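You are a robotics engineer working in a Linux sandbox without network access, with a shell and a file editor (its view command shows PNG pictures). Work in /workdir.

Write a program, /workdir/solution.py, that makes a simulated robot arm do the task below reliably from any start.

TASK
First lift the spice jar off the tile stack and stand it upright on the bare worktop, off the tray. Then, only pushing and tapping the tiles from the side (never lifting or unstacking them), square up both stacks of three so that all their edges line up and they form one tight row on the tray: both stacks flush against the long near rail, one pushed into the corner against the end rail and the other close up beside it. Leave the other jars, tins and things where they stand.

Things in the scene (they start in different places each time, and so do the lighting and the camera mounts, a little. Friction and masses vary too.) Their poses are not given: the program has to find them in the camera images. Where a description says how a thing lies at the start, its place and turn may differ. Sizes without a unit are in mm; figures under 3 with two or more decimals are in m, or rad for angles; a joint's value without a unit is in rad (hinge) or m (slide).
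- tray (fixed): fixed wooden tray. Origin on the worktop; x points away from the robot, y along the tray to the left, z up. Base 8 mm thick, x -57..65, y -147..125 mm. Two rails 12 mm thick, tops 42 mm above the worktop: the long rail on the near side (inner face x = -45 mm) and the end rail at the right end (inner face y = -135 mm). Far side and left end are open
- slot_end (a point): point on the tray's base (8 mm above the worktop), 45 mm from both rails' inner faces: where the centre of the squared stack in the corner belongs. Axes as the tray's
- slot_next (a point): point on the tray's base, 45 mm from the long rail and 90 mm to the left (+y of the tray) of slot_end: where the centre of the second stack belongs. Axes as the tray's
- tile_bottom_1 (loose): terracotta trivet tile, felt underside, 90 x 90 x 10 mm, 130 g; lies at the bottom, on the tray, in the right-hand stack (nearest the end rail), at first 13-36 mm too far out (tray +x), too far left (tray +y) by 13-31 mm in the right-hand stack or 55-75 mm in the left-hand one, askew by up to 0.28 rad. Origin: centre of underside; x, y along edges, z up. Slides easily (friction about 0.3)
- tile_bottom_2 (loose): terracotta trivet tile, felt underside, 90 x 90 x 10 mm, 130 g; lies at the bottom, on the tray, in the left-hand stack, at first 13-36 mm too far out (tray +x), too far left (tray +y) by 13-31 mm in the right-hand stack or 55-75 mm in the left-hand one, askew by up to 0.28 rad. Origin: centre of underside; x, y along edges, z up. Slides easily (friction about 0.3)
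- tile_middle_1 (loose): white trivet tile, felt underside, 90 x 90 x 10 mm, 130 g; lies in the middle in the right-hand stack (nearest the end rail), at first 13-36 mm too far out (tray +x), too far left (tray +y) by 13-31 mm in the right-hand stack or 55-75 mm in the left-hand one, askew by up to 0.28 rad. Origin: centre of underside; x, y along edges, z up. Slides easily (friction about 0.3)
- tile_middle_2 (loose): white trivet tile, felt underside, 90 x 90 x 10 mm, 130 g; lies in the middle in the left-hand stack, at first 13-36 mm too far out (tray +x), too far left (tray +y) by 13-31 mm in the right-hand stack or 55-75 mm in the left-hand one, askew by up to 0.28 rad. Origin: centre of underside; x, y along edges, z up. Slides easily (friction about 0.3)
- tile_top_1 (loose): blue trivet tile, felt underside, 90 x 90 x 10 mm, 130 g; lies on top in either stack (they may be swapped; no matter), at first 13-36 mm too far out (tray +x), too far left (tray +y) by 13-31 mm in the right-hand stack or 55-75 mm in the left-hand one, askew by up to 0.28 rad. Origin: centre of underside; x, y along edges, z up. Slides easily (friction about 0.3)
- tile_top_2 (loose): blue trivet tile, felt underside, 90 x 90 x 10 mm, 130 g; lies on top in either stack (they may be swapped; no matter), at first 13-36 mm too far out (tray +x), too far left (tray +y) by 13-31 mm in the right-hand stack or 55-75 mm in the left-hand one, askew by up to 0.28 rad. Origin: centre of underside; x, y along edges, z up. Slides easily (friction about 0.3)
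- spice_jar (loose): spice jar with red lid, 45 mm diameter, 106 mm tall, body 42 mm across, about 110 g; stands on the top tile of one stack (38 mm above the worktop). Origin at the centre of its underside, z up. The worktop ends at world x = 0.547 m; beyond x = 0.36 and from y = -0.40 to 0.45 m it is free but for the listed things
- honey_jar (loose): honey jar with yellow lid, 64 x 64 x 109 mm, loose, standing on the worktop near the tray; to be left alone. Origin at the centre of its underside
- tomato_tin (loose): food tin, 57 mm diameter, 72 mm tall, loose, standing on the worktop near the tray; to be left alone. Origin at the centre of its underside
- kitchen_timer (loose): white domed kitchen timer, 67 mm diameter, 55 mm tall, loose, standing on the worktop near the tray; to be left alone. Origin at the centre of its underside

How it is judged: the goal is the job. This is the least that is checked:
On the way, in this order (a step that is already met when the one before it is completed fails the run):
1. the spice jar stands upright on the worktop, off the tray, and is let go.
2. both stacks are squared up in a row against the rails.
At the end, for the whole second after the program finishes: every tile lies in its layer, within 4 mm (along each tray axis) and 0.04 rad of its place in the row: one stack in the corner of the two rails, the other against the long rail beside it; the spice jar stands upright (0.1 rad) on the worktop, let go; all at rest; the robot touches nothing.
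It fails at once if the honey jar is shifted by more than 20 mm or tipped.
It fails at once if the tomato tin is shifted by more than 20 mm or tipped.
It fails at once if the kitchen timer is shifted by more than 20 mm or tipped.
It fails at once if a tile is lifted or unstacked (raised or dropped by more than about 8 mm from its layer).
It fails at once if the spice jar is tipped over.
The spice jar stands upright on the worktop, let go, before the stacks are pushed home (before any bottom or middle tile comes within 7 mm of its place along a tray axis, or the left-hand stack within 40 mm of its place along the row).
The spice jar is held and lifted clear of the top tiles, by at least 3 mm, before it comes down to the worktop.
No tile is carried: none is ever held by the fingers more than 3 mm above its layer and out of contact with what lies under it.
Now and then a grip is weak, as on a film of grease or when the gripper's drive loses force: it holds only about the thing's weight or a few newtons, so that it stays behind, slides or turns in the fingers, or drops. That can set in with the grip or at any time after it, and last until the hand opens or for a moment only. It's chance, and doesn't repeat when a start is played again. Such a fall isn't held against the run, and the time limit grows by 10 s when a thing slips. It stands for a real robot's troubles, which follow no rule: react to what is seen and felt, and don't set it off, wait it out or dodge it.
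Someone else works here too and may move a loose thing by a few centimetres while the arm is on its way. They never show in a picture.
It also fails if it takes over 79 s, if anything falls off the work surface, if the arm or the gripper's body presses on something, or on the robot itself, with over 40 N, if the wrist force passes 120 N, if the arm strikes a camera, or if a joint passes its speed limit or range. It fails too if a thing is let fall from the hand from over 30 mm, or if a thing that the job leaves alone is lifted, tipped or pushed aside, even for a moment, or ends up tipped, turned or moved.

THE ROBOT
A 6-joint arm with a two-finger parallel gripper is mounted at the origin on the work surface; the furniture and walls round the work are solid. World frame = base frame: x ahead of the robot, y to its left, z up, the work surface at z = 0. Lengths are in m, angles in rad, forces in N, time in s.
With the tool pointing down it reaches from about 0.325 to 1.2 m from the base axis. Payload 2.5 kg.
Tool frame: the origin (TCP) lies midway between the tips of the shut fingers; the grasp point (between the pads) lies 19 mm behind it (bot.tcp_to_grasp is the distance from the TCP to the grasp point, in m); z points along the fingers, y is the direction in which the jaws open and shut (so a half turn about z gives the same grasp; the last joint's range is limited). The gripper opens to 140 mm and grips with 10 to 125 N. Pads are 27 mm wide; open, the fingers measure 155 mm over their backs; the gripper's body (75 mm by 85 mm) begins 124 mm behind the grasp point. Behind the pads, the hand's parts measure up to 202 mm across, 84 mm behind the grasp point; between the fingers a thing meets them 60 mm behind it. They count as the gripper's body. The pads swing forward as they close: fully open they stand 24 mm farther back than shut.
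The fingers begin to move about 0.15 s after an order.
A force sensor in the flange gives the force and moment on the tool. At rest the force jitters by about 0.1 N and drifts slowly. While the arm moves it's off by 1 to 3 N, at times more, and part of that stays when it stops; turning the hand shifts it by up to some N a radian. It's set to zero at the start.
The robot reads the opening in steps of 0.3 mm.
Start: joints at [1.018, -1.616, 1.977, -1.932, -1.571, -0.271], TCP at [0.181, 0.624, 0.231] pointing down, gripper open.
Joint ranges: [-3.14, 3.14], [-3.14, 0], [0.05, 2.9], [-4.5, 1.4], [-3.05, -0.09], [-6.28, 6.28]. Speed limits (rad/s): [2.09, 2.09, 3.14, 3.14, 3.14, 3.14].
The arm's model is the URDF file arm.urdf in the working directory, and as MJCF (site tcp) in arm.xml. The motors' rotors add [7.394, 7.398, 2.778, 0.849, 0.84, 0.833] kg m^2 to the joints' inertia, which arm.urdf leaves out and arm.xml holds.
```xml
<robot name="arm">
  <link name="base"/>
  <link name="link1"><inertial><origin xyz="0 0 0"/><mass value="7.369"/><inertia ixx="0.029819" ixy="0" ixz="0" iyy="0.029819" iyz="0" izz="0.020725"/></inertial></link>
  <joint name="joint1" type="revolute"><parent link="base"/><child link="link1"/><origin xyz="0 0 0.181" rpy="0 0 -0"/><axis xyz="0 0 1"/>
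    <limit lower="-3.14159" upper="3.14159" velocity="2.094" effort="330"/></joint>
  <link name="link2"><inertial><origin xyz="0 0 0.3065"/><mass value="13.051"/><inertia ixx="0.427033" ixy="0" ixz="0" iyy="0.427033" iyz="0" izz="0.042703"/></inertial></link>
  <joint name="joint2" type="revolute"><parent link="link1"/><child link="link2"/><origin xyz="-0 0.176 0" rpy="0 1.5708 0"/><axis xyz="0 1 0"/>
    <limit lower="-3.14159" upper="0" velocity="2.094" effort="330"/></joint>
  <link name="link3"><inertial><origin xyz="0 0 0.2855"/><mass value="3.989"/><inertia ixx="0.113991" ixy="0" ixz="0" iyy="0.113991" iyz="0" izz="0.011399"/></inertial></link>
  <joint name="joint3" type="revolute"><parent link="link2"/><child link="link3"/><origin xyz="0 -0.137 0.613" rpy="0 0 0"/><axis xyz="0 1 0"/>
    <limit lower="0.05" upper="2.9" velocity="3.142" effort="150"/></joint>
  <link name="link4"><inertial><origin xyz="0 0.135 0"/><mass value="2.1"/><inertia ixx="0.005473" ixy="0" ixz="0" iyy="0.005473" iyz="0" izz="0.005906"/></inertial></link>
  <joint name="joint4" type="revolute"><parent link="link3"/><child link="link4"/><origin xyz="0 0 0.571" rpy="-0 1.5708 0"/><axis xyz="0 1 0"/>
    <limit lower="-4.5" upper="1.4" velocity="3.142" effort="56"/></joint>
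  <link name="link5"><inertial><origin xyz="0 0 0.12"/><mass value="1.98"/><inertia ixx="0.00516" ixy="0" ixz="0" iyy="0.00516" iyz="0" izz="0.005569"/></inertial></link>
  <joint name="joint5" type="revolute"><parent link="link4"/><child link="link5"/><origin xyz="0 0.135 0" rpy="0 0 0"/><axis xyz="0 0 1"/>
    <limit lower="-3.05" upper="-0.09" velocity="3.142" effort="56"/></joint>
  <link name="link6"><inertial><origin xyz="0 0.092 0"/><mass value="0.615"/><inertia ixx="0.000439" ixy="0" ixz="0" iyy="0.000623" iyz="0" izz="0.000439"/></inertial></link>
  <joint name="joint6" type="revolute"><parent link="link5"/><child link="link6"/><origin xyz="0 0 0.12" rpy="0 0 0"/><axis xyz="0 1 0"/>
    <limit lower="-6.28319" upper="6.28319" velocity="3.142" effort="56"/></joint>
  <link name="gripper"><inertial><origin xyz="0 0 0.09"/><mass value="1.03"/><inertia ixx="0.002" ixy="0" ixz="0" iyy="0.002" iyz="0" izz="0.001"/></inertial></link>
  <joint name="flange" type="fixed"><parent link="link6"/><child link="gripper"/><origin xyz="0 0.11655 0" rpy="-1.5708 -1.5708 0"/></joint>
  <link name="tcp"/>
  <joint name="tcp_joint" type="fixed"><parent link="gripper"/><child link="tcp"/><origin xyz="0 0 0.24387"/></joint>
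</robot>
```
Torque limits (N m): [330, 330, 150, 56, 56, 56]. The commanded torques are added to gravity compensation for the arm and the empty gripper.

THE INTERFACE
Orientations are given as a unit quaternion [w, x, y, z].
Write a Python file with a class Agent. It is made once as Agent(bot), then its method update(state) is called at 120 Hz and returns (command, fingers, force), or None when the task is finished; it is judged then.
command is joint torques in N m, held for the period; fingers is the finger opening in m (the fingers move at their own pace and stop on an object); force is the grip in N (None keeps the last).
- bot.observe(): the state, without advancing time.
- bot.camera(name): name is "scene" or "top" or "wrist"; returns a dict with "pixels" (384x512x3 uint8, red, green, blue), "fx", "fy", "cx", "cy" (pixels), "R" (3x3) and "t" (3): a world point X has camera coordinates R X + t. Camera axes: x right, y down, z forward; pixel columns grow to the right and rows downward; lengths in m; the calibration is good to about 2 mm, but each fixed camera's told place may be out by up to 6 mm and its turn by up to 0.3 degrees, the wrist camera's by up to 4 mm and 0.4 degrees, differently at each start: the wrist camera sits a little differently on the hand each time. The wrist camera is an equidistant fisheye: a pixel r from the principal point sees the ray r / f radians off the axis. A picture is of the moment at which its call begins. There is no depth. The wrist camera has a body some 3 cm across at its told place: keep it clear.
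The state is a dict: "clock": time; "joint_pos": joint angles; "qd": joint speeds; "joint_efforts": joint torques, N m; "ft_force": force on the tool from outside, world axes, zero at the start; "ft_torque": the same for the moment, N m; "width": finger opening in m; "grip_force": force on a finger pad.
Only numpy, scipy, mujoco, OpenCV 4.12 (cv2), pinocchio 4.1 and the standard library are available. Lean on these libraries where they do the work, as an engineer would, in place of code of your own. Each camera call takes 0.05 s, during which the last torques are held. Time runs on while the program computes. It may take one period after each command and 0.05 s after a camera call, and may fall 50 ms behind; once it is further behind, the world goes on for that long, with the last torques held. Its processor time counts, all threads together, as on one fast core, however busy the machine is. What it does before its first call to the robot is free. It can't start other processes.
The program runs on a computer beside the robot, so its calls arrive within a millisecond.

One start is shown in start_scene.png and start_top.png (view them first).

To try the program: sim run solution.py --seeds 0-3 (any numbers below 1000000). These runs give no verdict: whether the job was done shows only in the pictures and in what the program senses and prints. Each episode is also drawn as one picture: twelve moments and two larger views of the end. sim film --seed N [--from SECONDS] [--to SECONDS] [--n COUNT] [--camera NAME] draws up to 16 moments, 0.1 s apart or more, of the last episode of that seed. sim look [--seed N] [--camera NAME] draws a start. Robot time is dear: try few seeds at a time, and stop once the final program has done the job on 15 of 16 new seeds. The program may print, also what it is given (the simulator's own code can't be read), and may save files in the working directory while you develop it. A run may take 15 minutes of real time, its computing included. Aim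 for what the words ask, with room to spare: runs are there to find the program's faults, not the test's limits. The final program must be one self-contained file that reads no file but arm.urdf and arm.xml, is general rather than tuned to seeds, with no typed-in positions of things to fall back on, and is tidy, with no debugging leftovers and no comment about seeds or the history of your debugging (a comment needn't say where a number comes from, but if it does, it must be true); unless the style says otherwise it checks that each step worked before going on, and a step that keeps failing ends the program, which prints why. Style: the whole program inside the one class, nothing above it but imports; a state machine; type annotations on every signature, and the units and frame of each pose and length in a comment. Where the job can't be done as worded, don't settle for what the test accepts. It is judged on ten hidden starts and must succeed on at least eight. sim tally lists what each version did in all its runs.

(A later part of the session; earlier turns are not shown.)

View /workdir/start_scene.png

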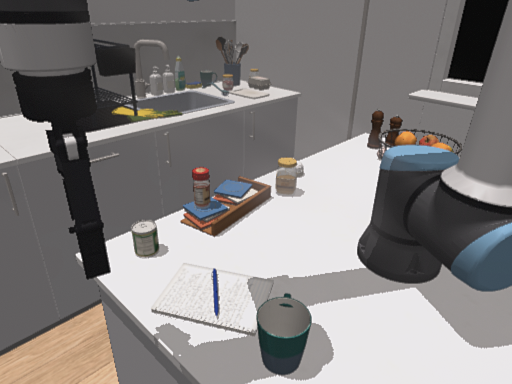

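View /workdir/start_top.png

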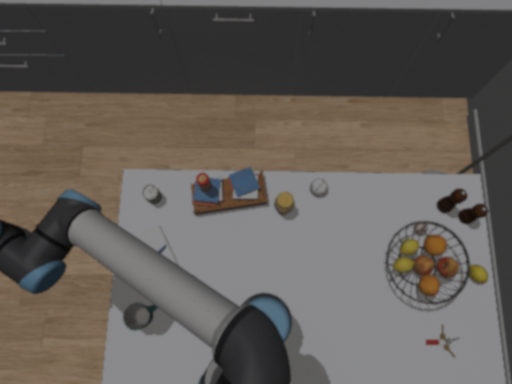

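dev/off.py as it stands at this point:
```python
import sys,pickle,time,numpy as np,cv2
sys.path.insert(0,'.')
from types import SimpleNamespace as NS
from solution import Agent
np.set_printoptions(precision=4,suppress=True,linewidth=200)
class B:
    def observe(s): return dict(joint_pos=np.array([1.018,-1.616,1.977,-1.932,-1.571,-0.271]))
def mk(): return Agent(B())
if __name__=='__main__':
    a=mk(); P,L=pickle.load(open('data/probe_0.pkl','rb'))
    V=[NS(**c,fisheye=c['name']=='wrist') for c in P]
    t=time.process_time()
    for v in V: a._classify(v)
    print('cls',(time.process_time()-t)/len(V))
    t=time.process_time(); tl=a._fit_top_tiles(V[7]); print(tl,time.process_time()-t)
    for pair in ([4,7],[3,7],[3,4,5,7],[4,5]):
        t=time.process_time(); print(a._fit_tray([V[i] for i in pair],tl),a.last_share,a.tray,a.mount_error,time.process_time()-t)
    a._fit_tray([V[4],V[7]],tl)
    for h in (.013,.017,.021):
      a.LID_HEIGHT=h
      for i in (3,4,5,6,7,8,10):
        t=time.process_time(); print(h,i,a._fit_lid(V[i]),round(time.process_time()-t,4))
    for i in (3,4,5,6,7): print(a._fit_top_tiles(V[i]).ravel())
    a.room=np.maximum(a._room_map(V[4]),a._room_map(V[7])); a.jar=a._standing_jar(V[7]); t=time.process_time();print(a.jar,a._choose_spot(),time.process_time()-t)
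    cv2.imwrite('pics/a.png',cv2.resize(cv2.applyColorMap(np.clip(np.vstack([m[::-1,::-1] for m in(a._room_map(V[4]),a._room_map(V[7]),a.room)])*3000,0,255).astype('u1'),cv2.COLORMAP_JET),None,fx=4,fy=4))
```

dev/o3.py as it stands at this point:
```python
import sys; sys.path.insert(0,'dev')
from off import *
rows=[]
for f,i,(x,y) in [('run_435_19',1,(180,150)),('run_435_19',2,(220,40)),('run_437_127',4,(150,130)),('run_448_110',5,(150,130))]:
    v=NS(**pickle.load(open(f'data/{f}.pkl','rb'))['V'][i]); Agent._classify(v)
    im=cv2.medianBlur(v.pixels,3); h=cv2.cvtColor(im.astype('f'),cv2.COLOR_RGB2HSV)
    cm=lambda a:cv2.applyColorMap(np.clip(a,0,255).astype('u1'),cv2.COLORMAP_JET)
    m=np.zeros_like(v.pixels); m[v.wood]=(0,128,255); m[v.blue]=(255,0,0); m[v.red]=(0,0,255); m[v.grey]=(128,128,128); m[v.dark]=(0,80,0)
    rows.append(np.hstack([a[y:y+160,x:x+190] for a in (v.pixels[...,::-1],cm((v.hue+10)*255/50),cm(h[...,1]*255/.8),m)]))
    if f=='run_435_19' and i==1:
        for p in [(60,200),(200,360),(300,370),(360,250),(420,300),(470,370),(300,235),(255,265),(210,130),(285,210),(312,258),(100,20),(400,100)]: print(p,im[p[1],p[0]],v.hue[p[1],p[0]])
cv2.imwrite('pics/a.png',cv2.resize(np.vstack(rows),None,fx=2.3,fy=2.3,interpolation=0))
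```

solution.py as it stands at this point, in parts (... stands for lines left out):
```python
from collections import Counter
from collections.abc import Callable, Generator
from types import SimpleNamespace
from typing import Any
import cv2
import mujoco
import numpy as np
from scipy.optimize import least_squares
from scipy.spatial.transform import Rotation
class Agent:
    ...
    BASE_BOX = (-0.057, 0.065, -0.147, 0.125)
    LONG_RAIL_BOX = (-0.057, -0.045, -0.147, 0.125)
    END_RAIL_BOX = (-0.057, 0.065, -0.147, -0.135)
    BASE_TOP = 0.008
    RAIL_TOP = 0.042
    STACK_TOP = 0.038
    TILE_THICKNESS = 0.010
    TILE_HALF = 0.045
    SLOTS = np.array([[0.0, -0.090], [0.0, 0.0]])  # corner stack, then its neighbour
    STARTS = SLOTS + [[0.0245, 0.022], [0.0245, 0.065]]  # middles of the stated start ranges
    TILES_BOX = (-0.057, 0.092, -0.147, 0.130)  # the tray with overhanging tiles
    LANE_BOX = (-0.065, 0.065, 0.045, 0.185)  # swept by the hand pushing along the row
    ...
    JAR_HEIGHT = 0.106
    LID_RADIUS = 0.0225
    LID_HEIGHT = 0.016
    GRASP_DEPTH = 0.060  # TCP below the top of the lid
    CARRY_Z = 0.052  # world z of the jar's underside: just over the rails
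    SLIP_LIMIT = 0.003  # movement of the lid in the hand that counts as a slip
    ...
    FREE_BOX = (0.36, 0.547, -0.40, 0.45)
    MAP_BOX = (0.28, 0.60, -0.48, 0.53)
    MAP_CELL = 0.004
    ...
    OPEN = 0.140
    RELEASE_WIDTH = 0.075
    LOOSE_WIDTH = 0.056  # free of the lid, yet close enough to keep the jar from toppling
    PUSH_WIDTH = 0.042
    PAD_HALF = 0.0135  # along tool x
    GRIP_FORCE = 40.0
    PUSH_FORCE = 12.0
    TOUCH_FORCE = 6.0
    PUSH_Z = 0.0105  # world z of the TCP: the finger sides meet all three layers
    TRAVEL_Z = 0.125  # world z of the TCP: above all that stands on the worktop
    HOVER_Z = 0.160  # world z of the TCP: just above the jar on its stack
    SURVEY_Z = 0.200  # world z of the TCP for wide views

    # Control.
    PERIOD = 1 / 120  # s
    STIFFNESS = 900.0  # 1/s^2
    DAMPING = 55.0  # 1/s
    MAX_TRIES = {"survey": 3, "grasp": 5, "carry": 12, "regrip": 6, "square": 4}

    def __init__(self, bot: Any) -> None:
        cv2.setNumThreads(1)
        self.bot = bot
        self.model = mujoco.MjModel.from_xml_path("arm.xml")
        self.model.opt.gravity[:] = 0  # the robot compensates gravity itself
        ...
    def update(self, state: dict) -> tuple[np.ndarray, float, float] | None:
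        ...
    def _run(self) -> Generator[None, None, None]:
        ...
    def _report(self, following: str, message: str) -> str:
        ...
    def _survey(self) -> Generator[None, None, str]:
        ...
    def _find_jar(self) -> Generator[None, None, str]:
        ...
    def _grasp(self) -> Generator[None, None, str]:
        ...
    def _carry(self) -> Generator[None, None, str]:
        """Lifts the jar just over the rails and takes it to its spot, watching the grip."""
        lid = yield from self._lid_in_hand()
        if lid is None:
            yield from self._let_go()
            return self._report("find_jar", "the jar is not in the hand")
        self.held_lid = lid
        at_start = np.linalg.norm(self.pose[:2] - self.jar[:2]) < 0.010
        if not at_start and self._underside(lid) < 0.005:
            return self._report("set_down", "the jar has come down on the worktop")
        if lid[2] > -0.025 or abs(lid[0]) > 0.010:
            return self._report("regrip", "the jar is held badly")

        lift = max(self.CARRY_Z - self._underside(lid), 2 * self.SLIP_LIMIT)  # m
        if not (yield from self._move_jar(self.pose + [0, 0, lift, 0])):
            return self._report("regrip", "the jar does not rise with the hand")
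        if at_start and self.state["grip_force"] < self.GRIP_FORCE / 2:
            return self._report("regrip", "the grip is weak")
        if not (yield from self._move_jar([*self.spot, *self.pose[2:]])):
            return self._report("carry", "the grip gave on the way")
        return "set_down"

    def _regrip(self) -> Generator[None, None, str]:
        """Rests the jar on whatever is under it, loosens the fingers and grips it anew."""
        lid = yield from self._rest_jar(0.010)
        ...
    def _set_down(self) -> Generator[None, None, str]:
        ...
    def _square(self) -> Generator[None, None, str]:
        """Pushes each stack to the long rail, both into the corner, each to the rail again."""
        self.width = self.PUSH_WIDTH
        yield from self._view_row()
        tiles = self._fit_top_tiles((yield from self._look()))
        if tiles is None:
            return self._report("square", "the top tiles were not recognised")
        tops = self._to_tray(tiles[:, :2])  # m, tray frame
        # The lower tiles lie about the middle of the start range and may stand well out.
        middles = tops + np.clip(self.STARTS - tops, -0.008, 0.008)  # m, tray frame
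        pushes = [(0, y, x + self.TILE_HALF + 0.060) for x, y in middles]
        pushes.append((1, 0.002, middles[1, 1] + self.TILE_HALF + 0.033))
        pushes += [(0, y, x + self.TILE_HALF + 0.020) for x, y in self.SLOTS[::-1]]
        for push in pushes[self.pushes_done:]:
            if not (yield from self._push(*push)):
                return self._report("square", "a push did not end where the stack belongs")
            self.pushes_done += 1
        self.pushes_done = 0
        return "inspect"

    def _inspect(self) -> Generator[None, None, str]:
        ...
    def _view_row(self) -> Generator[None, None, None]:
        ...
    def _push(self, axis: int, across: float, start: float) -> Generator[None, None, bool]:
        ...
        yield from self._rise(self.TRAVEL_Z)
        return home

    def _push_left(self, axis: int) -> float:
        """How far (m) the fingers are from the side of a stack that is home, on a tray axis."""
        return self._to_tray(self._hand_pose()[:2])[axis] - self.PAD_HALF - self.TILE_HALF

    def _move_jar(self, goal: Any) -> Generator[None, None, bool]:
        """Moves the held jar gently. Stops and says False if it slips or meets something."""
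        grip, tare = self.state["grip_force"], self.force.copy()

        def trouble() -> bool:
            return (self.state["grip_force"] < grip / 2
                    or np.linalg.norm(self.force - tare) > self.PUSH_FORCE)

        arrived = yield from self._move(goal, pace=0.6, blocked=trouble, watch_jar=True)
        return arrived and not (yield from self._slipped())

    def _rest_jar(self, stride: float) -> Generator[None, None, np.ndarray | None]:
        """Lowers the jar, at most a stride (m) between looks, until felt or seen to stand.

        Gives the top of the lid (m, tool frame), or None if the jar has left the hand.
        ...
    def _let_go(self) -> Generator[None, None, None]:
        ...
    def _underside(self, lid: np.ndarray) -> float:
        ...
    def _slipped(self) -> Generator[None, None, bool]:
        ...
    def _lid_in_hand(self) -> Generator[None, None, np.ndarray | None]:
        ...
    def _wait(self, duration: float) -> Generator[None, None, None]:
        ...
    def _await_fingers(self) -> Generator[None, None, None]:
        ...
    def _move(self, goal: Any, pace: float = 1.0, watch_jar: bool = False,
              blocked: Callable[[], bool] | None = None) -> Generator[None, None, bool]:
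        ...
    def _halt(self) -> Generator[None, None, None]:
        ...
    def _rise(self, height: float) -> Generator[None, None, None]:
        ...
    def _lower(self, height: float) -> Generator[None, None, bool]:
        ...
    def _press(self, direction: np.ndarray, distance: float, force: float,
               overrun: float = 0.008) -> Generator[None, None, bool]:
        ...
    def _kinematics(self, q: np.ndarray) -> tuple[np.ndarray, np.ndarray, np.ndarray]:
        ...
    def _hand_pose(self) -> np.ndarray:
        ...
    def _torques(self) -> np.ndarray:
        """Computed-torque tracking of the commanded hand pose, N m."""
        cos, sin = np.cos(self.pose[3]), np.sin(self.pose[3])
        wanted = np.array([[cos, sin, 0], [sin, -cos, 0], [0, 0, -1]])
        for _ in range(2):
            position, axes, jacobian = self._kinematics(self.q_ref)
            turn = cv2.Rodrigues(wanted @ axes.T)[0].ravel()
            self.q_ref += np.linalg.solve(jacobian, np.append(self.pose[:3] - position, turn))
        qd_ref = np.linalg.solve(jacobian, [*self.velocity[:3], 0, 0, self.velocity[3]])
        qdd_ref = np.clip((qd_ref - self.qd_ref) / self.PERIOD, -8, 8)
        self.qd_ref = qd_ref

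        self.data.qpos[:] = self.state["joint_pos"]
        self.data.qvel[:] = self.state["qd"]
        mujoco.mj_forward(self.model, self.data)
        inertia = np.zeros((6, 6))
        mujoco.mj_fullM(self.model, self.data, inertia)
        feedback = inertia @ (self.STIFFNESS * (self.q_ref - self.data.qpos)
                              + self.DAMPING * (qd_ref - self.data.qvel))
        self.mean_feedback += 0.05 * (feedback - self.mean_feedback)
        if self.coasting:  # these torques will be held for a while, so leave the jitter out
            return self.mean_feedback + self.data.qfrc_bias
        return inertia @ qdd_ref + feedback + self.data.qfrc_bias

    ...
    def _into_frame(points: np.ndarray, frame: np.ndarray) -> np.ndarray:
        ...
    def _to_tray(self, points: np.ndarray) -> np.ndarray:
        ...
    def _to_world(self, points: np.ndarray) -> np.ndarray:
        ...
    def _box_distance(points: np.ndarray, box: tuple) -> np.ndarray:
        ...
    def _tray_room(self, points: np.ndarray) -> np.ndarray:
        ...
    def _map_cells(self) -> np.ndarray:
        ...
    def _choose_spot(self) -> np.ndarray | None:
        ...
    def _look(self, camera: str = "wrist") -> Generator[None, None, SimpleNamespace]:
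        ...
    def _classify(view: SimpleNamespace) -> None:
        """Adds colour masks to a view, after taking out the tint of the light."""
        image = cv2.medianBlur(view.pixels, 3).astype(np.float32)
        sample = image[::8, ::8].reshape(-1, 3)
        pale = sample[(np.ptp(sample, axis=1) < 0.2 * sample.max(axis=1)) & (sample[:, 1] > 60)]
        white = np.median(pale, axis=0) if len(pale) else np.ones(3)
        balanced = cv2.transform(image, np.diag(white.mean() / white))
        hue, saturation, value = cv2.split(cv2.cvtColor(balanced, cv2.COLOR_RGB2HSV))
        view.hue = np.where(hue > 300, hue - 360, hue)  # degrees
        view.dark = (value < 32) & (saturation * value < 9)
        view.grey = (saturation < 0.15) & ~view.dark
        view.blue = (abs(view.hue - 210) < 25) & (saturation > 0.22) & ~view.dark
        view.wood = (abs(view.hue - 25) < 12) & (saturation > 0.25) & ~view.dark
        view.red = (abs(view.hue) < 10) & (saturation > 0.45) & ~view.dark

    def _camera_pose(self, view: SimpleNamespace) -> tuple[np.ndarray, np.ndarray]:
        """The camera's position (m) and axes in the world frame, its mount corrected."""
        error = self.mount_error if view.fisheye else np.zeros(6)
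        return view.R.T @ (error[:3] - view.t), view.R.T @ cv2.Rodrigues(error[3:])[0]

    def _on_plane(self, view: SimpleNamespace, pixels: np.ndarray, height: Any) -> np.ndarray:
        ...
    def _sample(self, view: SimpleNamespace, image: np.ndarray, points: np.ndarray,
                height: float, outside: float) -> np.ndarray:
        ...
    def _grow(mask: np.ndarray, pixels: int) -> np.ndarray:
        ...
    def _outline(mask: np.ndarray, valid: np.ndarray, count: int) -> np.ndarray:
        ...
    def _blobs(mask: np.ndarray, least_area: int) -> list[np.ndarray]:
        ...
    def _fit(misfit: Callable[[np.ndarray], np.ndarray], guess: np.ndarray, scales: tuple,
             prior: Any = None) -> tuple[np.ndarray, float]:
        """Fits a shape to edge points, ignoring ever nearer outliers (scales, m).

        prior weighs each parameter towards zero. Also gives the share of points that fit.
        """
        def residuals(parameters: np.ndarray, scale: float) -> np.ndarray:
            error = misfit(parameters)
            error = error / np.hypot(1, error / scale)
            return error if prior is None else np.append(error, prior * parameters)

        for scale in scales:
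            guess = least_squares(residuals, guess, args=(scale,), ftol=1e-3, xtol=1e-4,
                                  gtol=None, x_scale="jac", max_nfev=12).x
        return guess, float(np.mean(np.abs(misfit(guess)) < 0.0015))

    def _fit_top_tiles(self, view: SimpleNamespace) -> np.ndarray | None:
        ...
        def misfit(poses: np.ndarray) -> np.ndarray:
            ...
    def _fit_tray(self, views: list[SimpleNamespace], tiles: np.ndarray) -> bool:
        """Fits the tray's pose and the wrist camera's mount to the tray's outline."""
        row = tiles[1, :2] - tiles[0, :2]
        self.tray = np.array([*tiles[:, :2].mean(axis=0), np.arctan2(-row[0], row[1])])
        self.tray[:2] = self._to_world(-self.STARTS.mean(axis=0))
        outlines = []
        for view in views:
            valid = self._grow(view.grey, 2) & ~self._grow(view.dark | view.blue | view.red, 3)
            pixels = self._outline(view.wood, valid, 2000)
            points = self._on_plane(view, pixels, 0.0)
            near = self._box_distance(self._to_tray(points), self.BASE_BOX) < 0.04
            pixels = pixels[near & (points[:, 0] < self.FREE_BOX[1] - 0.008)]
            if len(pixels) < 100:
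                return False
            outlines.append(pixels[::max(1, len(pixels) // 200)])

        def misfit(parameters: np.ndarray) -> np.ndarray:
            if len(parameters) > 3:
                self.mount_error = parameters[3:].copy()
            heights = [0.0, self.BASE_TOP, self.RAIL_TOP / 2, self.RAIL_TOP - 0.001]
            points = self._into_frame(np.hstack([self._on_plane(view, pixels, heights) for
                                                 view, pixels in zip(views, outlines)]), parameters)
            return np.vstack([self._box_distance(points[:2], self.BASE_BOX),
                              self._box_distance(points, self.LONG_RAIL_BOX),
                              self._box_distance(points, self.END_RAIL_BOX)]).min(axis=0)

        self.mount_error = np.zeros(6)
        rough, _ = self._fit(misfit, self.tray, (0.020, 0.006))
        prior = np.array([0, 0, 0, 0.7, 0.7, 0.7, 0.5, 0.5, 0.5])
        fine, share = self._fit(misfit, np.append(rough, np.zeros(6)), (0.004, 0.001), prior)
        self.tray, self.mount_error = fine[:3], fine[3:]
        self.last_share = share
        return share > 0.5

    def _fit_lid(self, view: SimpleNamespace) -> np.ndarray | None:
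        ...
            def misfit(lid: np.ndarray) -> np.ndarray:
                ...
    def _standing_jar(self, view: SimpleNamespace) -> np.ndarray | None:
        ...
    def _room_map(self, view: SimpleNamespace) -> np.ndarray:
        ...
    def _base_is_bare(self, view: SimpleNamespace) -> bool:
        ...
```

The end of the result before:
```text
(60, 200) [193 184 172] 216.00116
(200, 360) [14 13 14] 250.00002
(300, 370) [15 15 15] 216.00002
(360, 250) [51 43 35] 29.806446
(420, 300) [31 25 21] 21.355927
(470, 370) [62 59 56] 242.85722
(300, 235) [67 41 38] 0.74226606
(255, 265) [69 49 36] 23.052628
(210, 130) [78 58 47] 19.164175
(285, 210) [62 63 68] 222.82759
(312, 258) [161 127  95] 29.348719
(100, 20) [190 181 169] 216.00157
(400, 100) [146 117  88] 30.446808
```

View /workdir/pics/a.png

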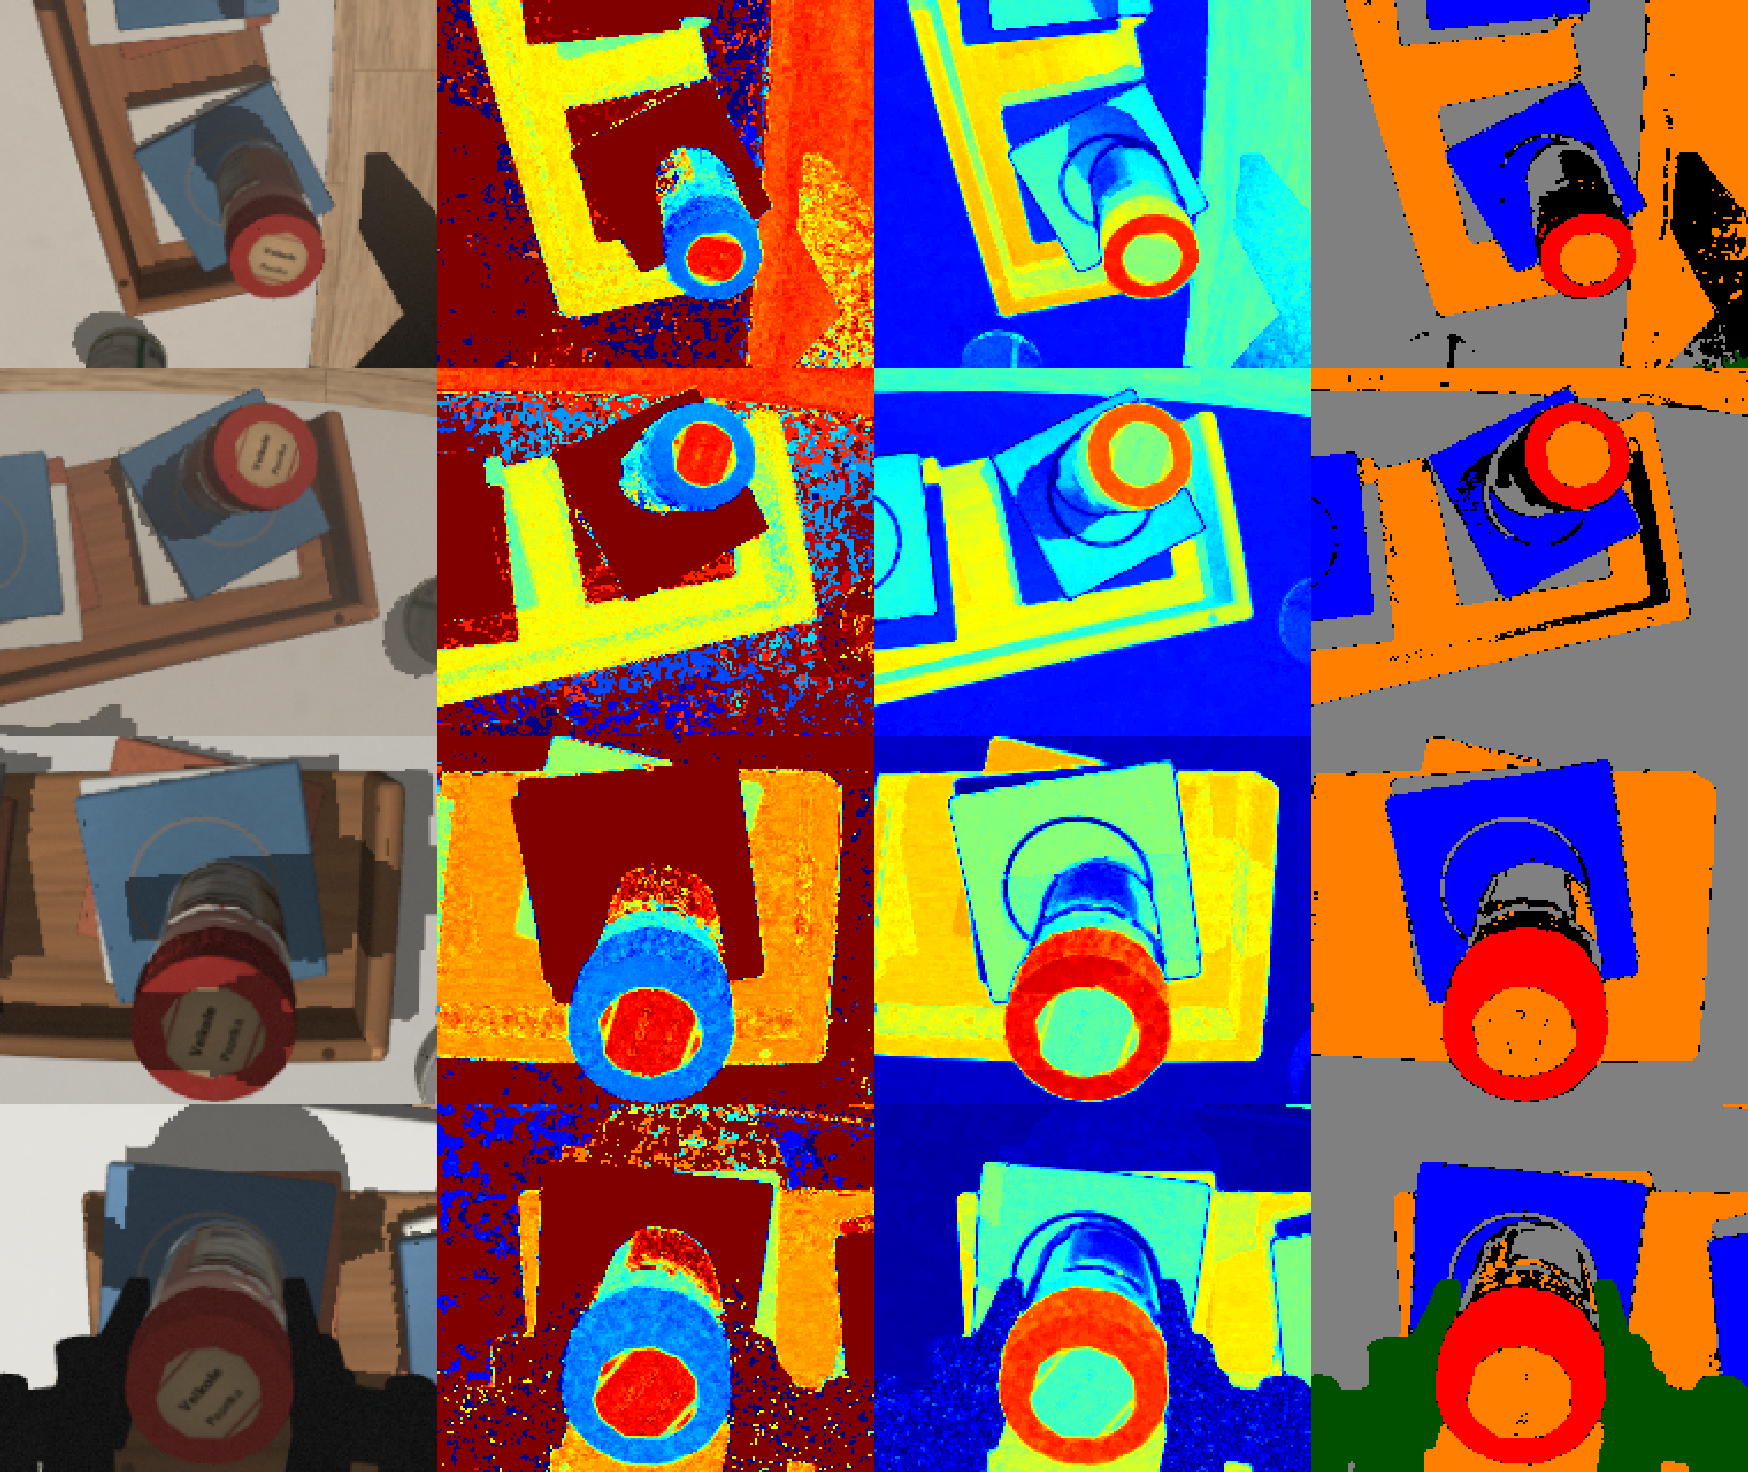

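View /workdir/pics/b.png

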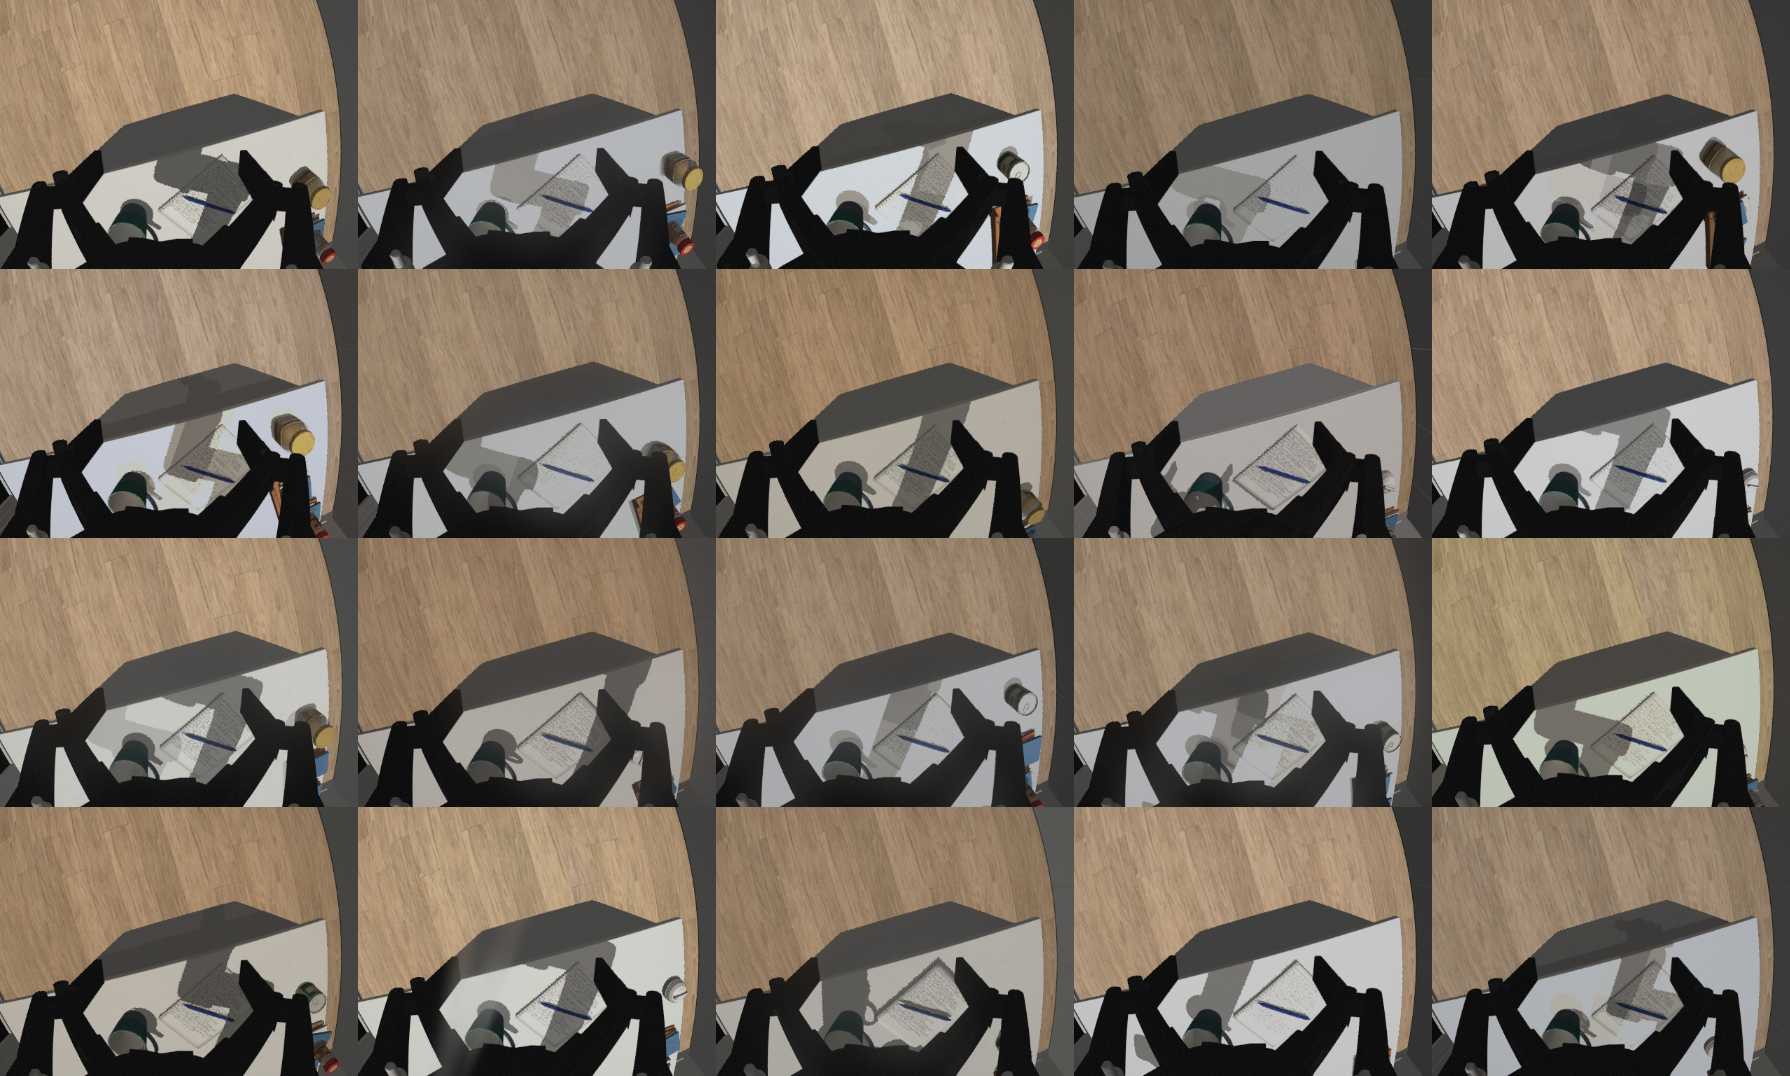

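```bash
cd /workdir; cat > dev/ed.py <<'E'
s=open('solution.py').read()
def rep(a,b):
    global s
    assert s.count(a)==1,(s.count(a),a); s=s.replace(a,b)
def between(a,b,new):
    global s
    i=s.index(a); j=s.index(b,i); s=s[:i]+new+s[j:]
def save(): open('solution.py','w').write(s)
E
python - <<'E'
import sys; sys.path.insert(0,'dev')
from ed import *
rep("after taking out the tint of the light.","after taking out the light's tint and lens haze.")
between("        hue, saturation, value = cv2.split","    def _camera_pose",'''        # Haze lifts the darkest colour channel nearby, which is otherwise almost black.
        red, green, blue = cv2.split(balanced)
        darkest = cv2.erode(np.minimum(np.minimum(red, green), blue), np.ones((61, 61), np.uint8))
        haze = np.where(darkest < 60, 0.75 * darkest, 0)
        hue, saturation, value = cv2.split(cv2.cvtColor(balanced, cv2.COLOR_RGB2HSV))
        chroma = saturation * value
        saturation = chroma / (value - haze + 1)
        view.hue = np.where(hue > 300, hue - 360, hue)  # degrees
        view.dark = (value - haze < 24) & (chroma < 12)
        view.grey = (saturation < 0.28) & ~view.dark
        view.blue = (abs(view.hue - 210) < 25) & (saturation > 0.28) & ~view.dark
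        view.wood = (abs(view.hue - 25) < 13) & (saturation > 0.32) & ~view.dark
        view.red = (abs(view.hue) < 10) & (saturation > 0.55) & ~view.dark

''')
rep('''             prior: Any = None) -> tuple[np.ndarray, float]:''','''             prior: np.ndarray | None = None) -> tuple[np.ndarray, float]:''')
rep('''        prior = np.array([0, 0, 0, 0.7''','''        # Borders well inside the outline are those of the white tiles.
        outer = np.split(misfit(rough) > -0.008, [len(outlines[0])])
        outlines = [pixels[keep] for pixels, keep in zip(outlines, outer)]
        prior = np.array([0, 0, 0, 0.7''')
rep("return share > 0.5","return share > 0.5 and min(map(len, outlines)) > 60")
rep('''        if self.coasting:  # these torques will be held for a while, so leave the jitter out
            return self.mean_feedback + self.data.qfrc_bias
''','''        if self.coasting:  # these torques will be held for a while, so leave the jitter out
            feedback = self.mean_feedback
''')
between("        lift = max(self.CARRY_Z","        if at_start and self.state",'''        lift = max(self.CARRY_Z - self._underside(lid), 2 * self.SLIP_LIMIT)  # m
        stages = int(np.ceil(lift / 0.018))
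        for _ in range(stages):
            yield from self._move(self.pose + [0, 0, lift / stages, 0], pace=0.6)
            if (yield from self._slipped()):
                return self._report("regrip", "the jar does not rise with the hand")
''')
rep("self._move_jar([*self.spot, *self.pose[2:]])","self._move_jar(self.spot)")
between("    def _move_jar","        grip, tare",'''    def _move_jar(self, place: np.ndarray) -> Generator[None, None, bool]:
        """Takes the jar level to a world xy (m). Stops and says False if it slips or is hit."""
''')
rep('''        arrived = yield from self._move(goal, pace=0.6, blocked=trouble, watch_jar=True)
        return arrived and not (yield from self._slipped())''','''        return (yield from self._move([*place, *self.pose[2:]], pace=0.5, blocked=trouble,
                                      watch_jar=True))''')
rep('''        for push in pushes[self.pushes_done:]:
''','''        for push in pushes[self.pushes_done:]:
            if self.state["clock"] > self.LAST_PUSH_TIME:
                return self._report("give_up", "no time is left to square the row")
''')
rep("    MAX_TRIES =","    LAST_PUSH_TIME = 72.0  # s: a push begun later might not end within the time allowed\n    MAX_TRIES =")
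save()
E
cat > dev/glare.py <<'E'
import sys,glob; sys.path.insert(0,'dev')
from off import *
def deg(v,al,gain=1):
    v=NS(**v); im=v.pixels.astype('f')*gain; v.pixels=np.clip((1-al)*im+al*cv2.GaussianBlur(im,(0,0),45)+np.random.randn(*im.shape)*(al>0),0,255).astype('u1'); Agent._classify(v); return v
for f in (sys.argv[1:] or sorted(glob.glob('data/run*'))):
    D=pickle.load(open(f,'rb')); print(f)
    for al,g in((0,1),(.2,1),(.35,.8)):
        a=mk(); V=[deg(v,al,g) for v in D['V'][:6]]; tl=a._fit_top_tiles(V[2])
        if tl is None: print(' NO TILES'); continue
        ok=a._fit_tray(V[1:3],tl); print(' ',al,ok,'%.2f'%getattr(a,'last_share',0),a.tray,'lid',*[a._fit_lid(v) for v in V[2:6]],end=' ')
        if len(D['V'])>12:
            v=deg(D['V'][-1],al,g); t=a._fit_top_tiles(v); print(t is not None and (a._to_tray(t[:,:2])-a.SLOTS).ravel()*1e3//.1*.1,a._base_is_bare(v),getattr(a,'last_bare',0).round(2),end='')
        print()
E
OMP_NUM_THREADS=1 python dev/glare.py; python dev/o3.py
```

View /workdir/pics/a.png

```text
data/run_435_19.pkl
  0 True 0.77 [0.435  0.0195 0.2343] lid [ 0.4893 -0.0311  0.1376] None [ 0.4905 -0.0374  0.1435] [ 0.489  -0.0317  0.138 ] 
  0.2 True 0.62 [0.4372 0.0197 0.2332] lid [ 0.4918 -0.0372  0.1268] None [ 0.4925 -0.0382  0.142 ] [ 0.4898 -0.0371  0.1288] 
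 NO TILES
data/run_437_127.pkl
  0 True 0.88 [ 0.437   0.1271 -0.0728] lid [0.4441 0.0503 0.1442] [0.444  0.0507 0.1437] [0.444  0.0512 0.1442] [0.4449 0.0521 0.1454] [-0.5 -0.6 -0.7  0.3] True [1. 1. 1.]
  0.2 True 0.85 [ 0.437   0.1269 -0.0728] lid [0.4439 0.05   0.1437] [0.4437 0.0506 0.1433] [0.444  0.0509 0.1446] [0.4446 0.0521 0.145 ] [-0.8 -0.6 -0.9 -0.1] True [1. 1. 1.]
  0.35 True 0.86 [ 0.4372  0.1269 -0.0729] lid [0.4439 0.0496 0.1424] [0.4433 0.0507 0.142 ] [0.4437 0.0512 0.1436] [0.4445 0.0521 0.1447] [-0.9 -0.2 -0.8  0. ] True [1. 1. 1.]
data/run_443_12.pkl
  0 True 0.77 [ 0.443   0.0125 -0.0916] lid [ 0.4437 -0.0584  0.1413] [ 0.4434 -0.0582  0.1443] [ 0.4438 -0.0587  0.1456] [ 0.4437 -0.0599  0.1454] [-0.3 -1.4 -0.3 -1.4] True [1. 1. 1.]
  0.2 True 0.77 [ 0.443   0.0123 -0.0921] lid [ 0.4436 -0.0589  0.1402] [ 0.4429 -0.058   0.1434] [ 0.4433 -0.0583  0.145 ] [ 0.4435 -0.0599  0.1455] [-0.4 -1.5 -0.5 -1.4] True [1. 1. 1.]
  0.35 True 0.77 [ 0.4429  0.0123 -0.093 ] lid [ 0.4433 -0.059   0.1392] [ 0.4424 -0.0577  0.1418] [ 0.4434 -0.0586  0.1453] [ 0.4433 -0.0599  0.1451] [-0.4 -1.3 -0.6 -1.3] True [1.   1.   0.97]
data/run_448_110.pkl
  0 True 0.94 [0.448  0.1094 0.1034] lid [0.4798 0.1773 0.1404] [0.4794 0.1757 0.1448] [0.4802 0.1759 0.1468] [0.4806 0.1756 0.1471] [-0.3 -1.9 -0.1 -0.7] True [1. 1. 1.]
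  0.2 True 0.91 [0.4481 0.1094 0.1031] lid [0.4799 0.1776 0.14  ] [0.4791 0.1757 0.1442] [0.4798 0.1758 0.1464] [0.4805 0.1756 0.1472] [-0.3 -1.7 -0.3 -0.6] True [1.   1.   0.93]
  0.35 True 0.89 [0.4482 0.1093 0.1028] lid [0.48   0.1781 0.1389] [0.4776 0.1753 0.1402] [0.4797 0.1756 0.1466] [0.4803 0.1754 0.1475] [-0.5 -1.7 -0.5 -0.8] False [0.7 1.  0.7]
(60, 200) [193 184 172] 216.00116
(200, 360) [14 13 14] 250.00002
(300, 370) [15 15 15] 216.00002
(360, 250) [51 43 35] 29.806446
(420, 300) [31 25 21] 21.355927
(470, 370) [62 59 56] 242.85722
(300, 235) [67 41 38] 0.74226606
(255, 265) [69 49 36] 23.052628
(210, 130) [78 58 47] 19.164175
(285, 210) [62 63 68] 222.82759
(312, 258) [161 127  95] 29.348719
(100, 20) [190 181 169] 216.00157
(400, 100) [146 117  88] 30.446808
```

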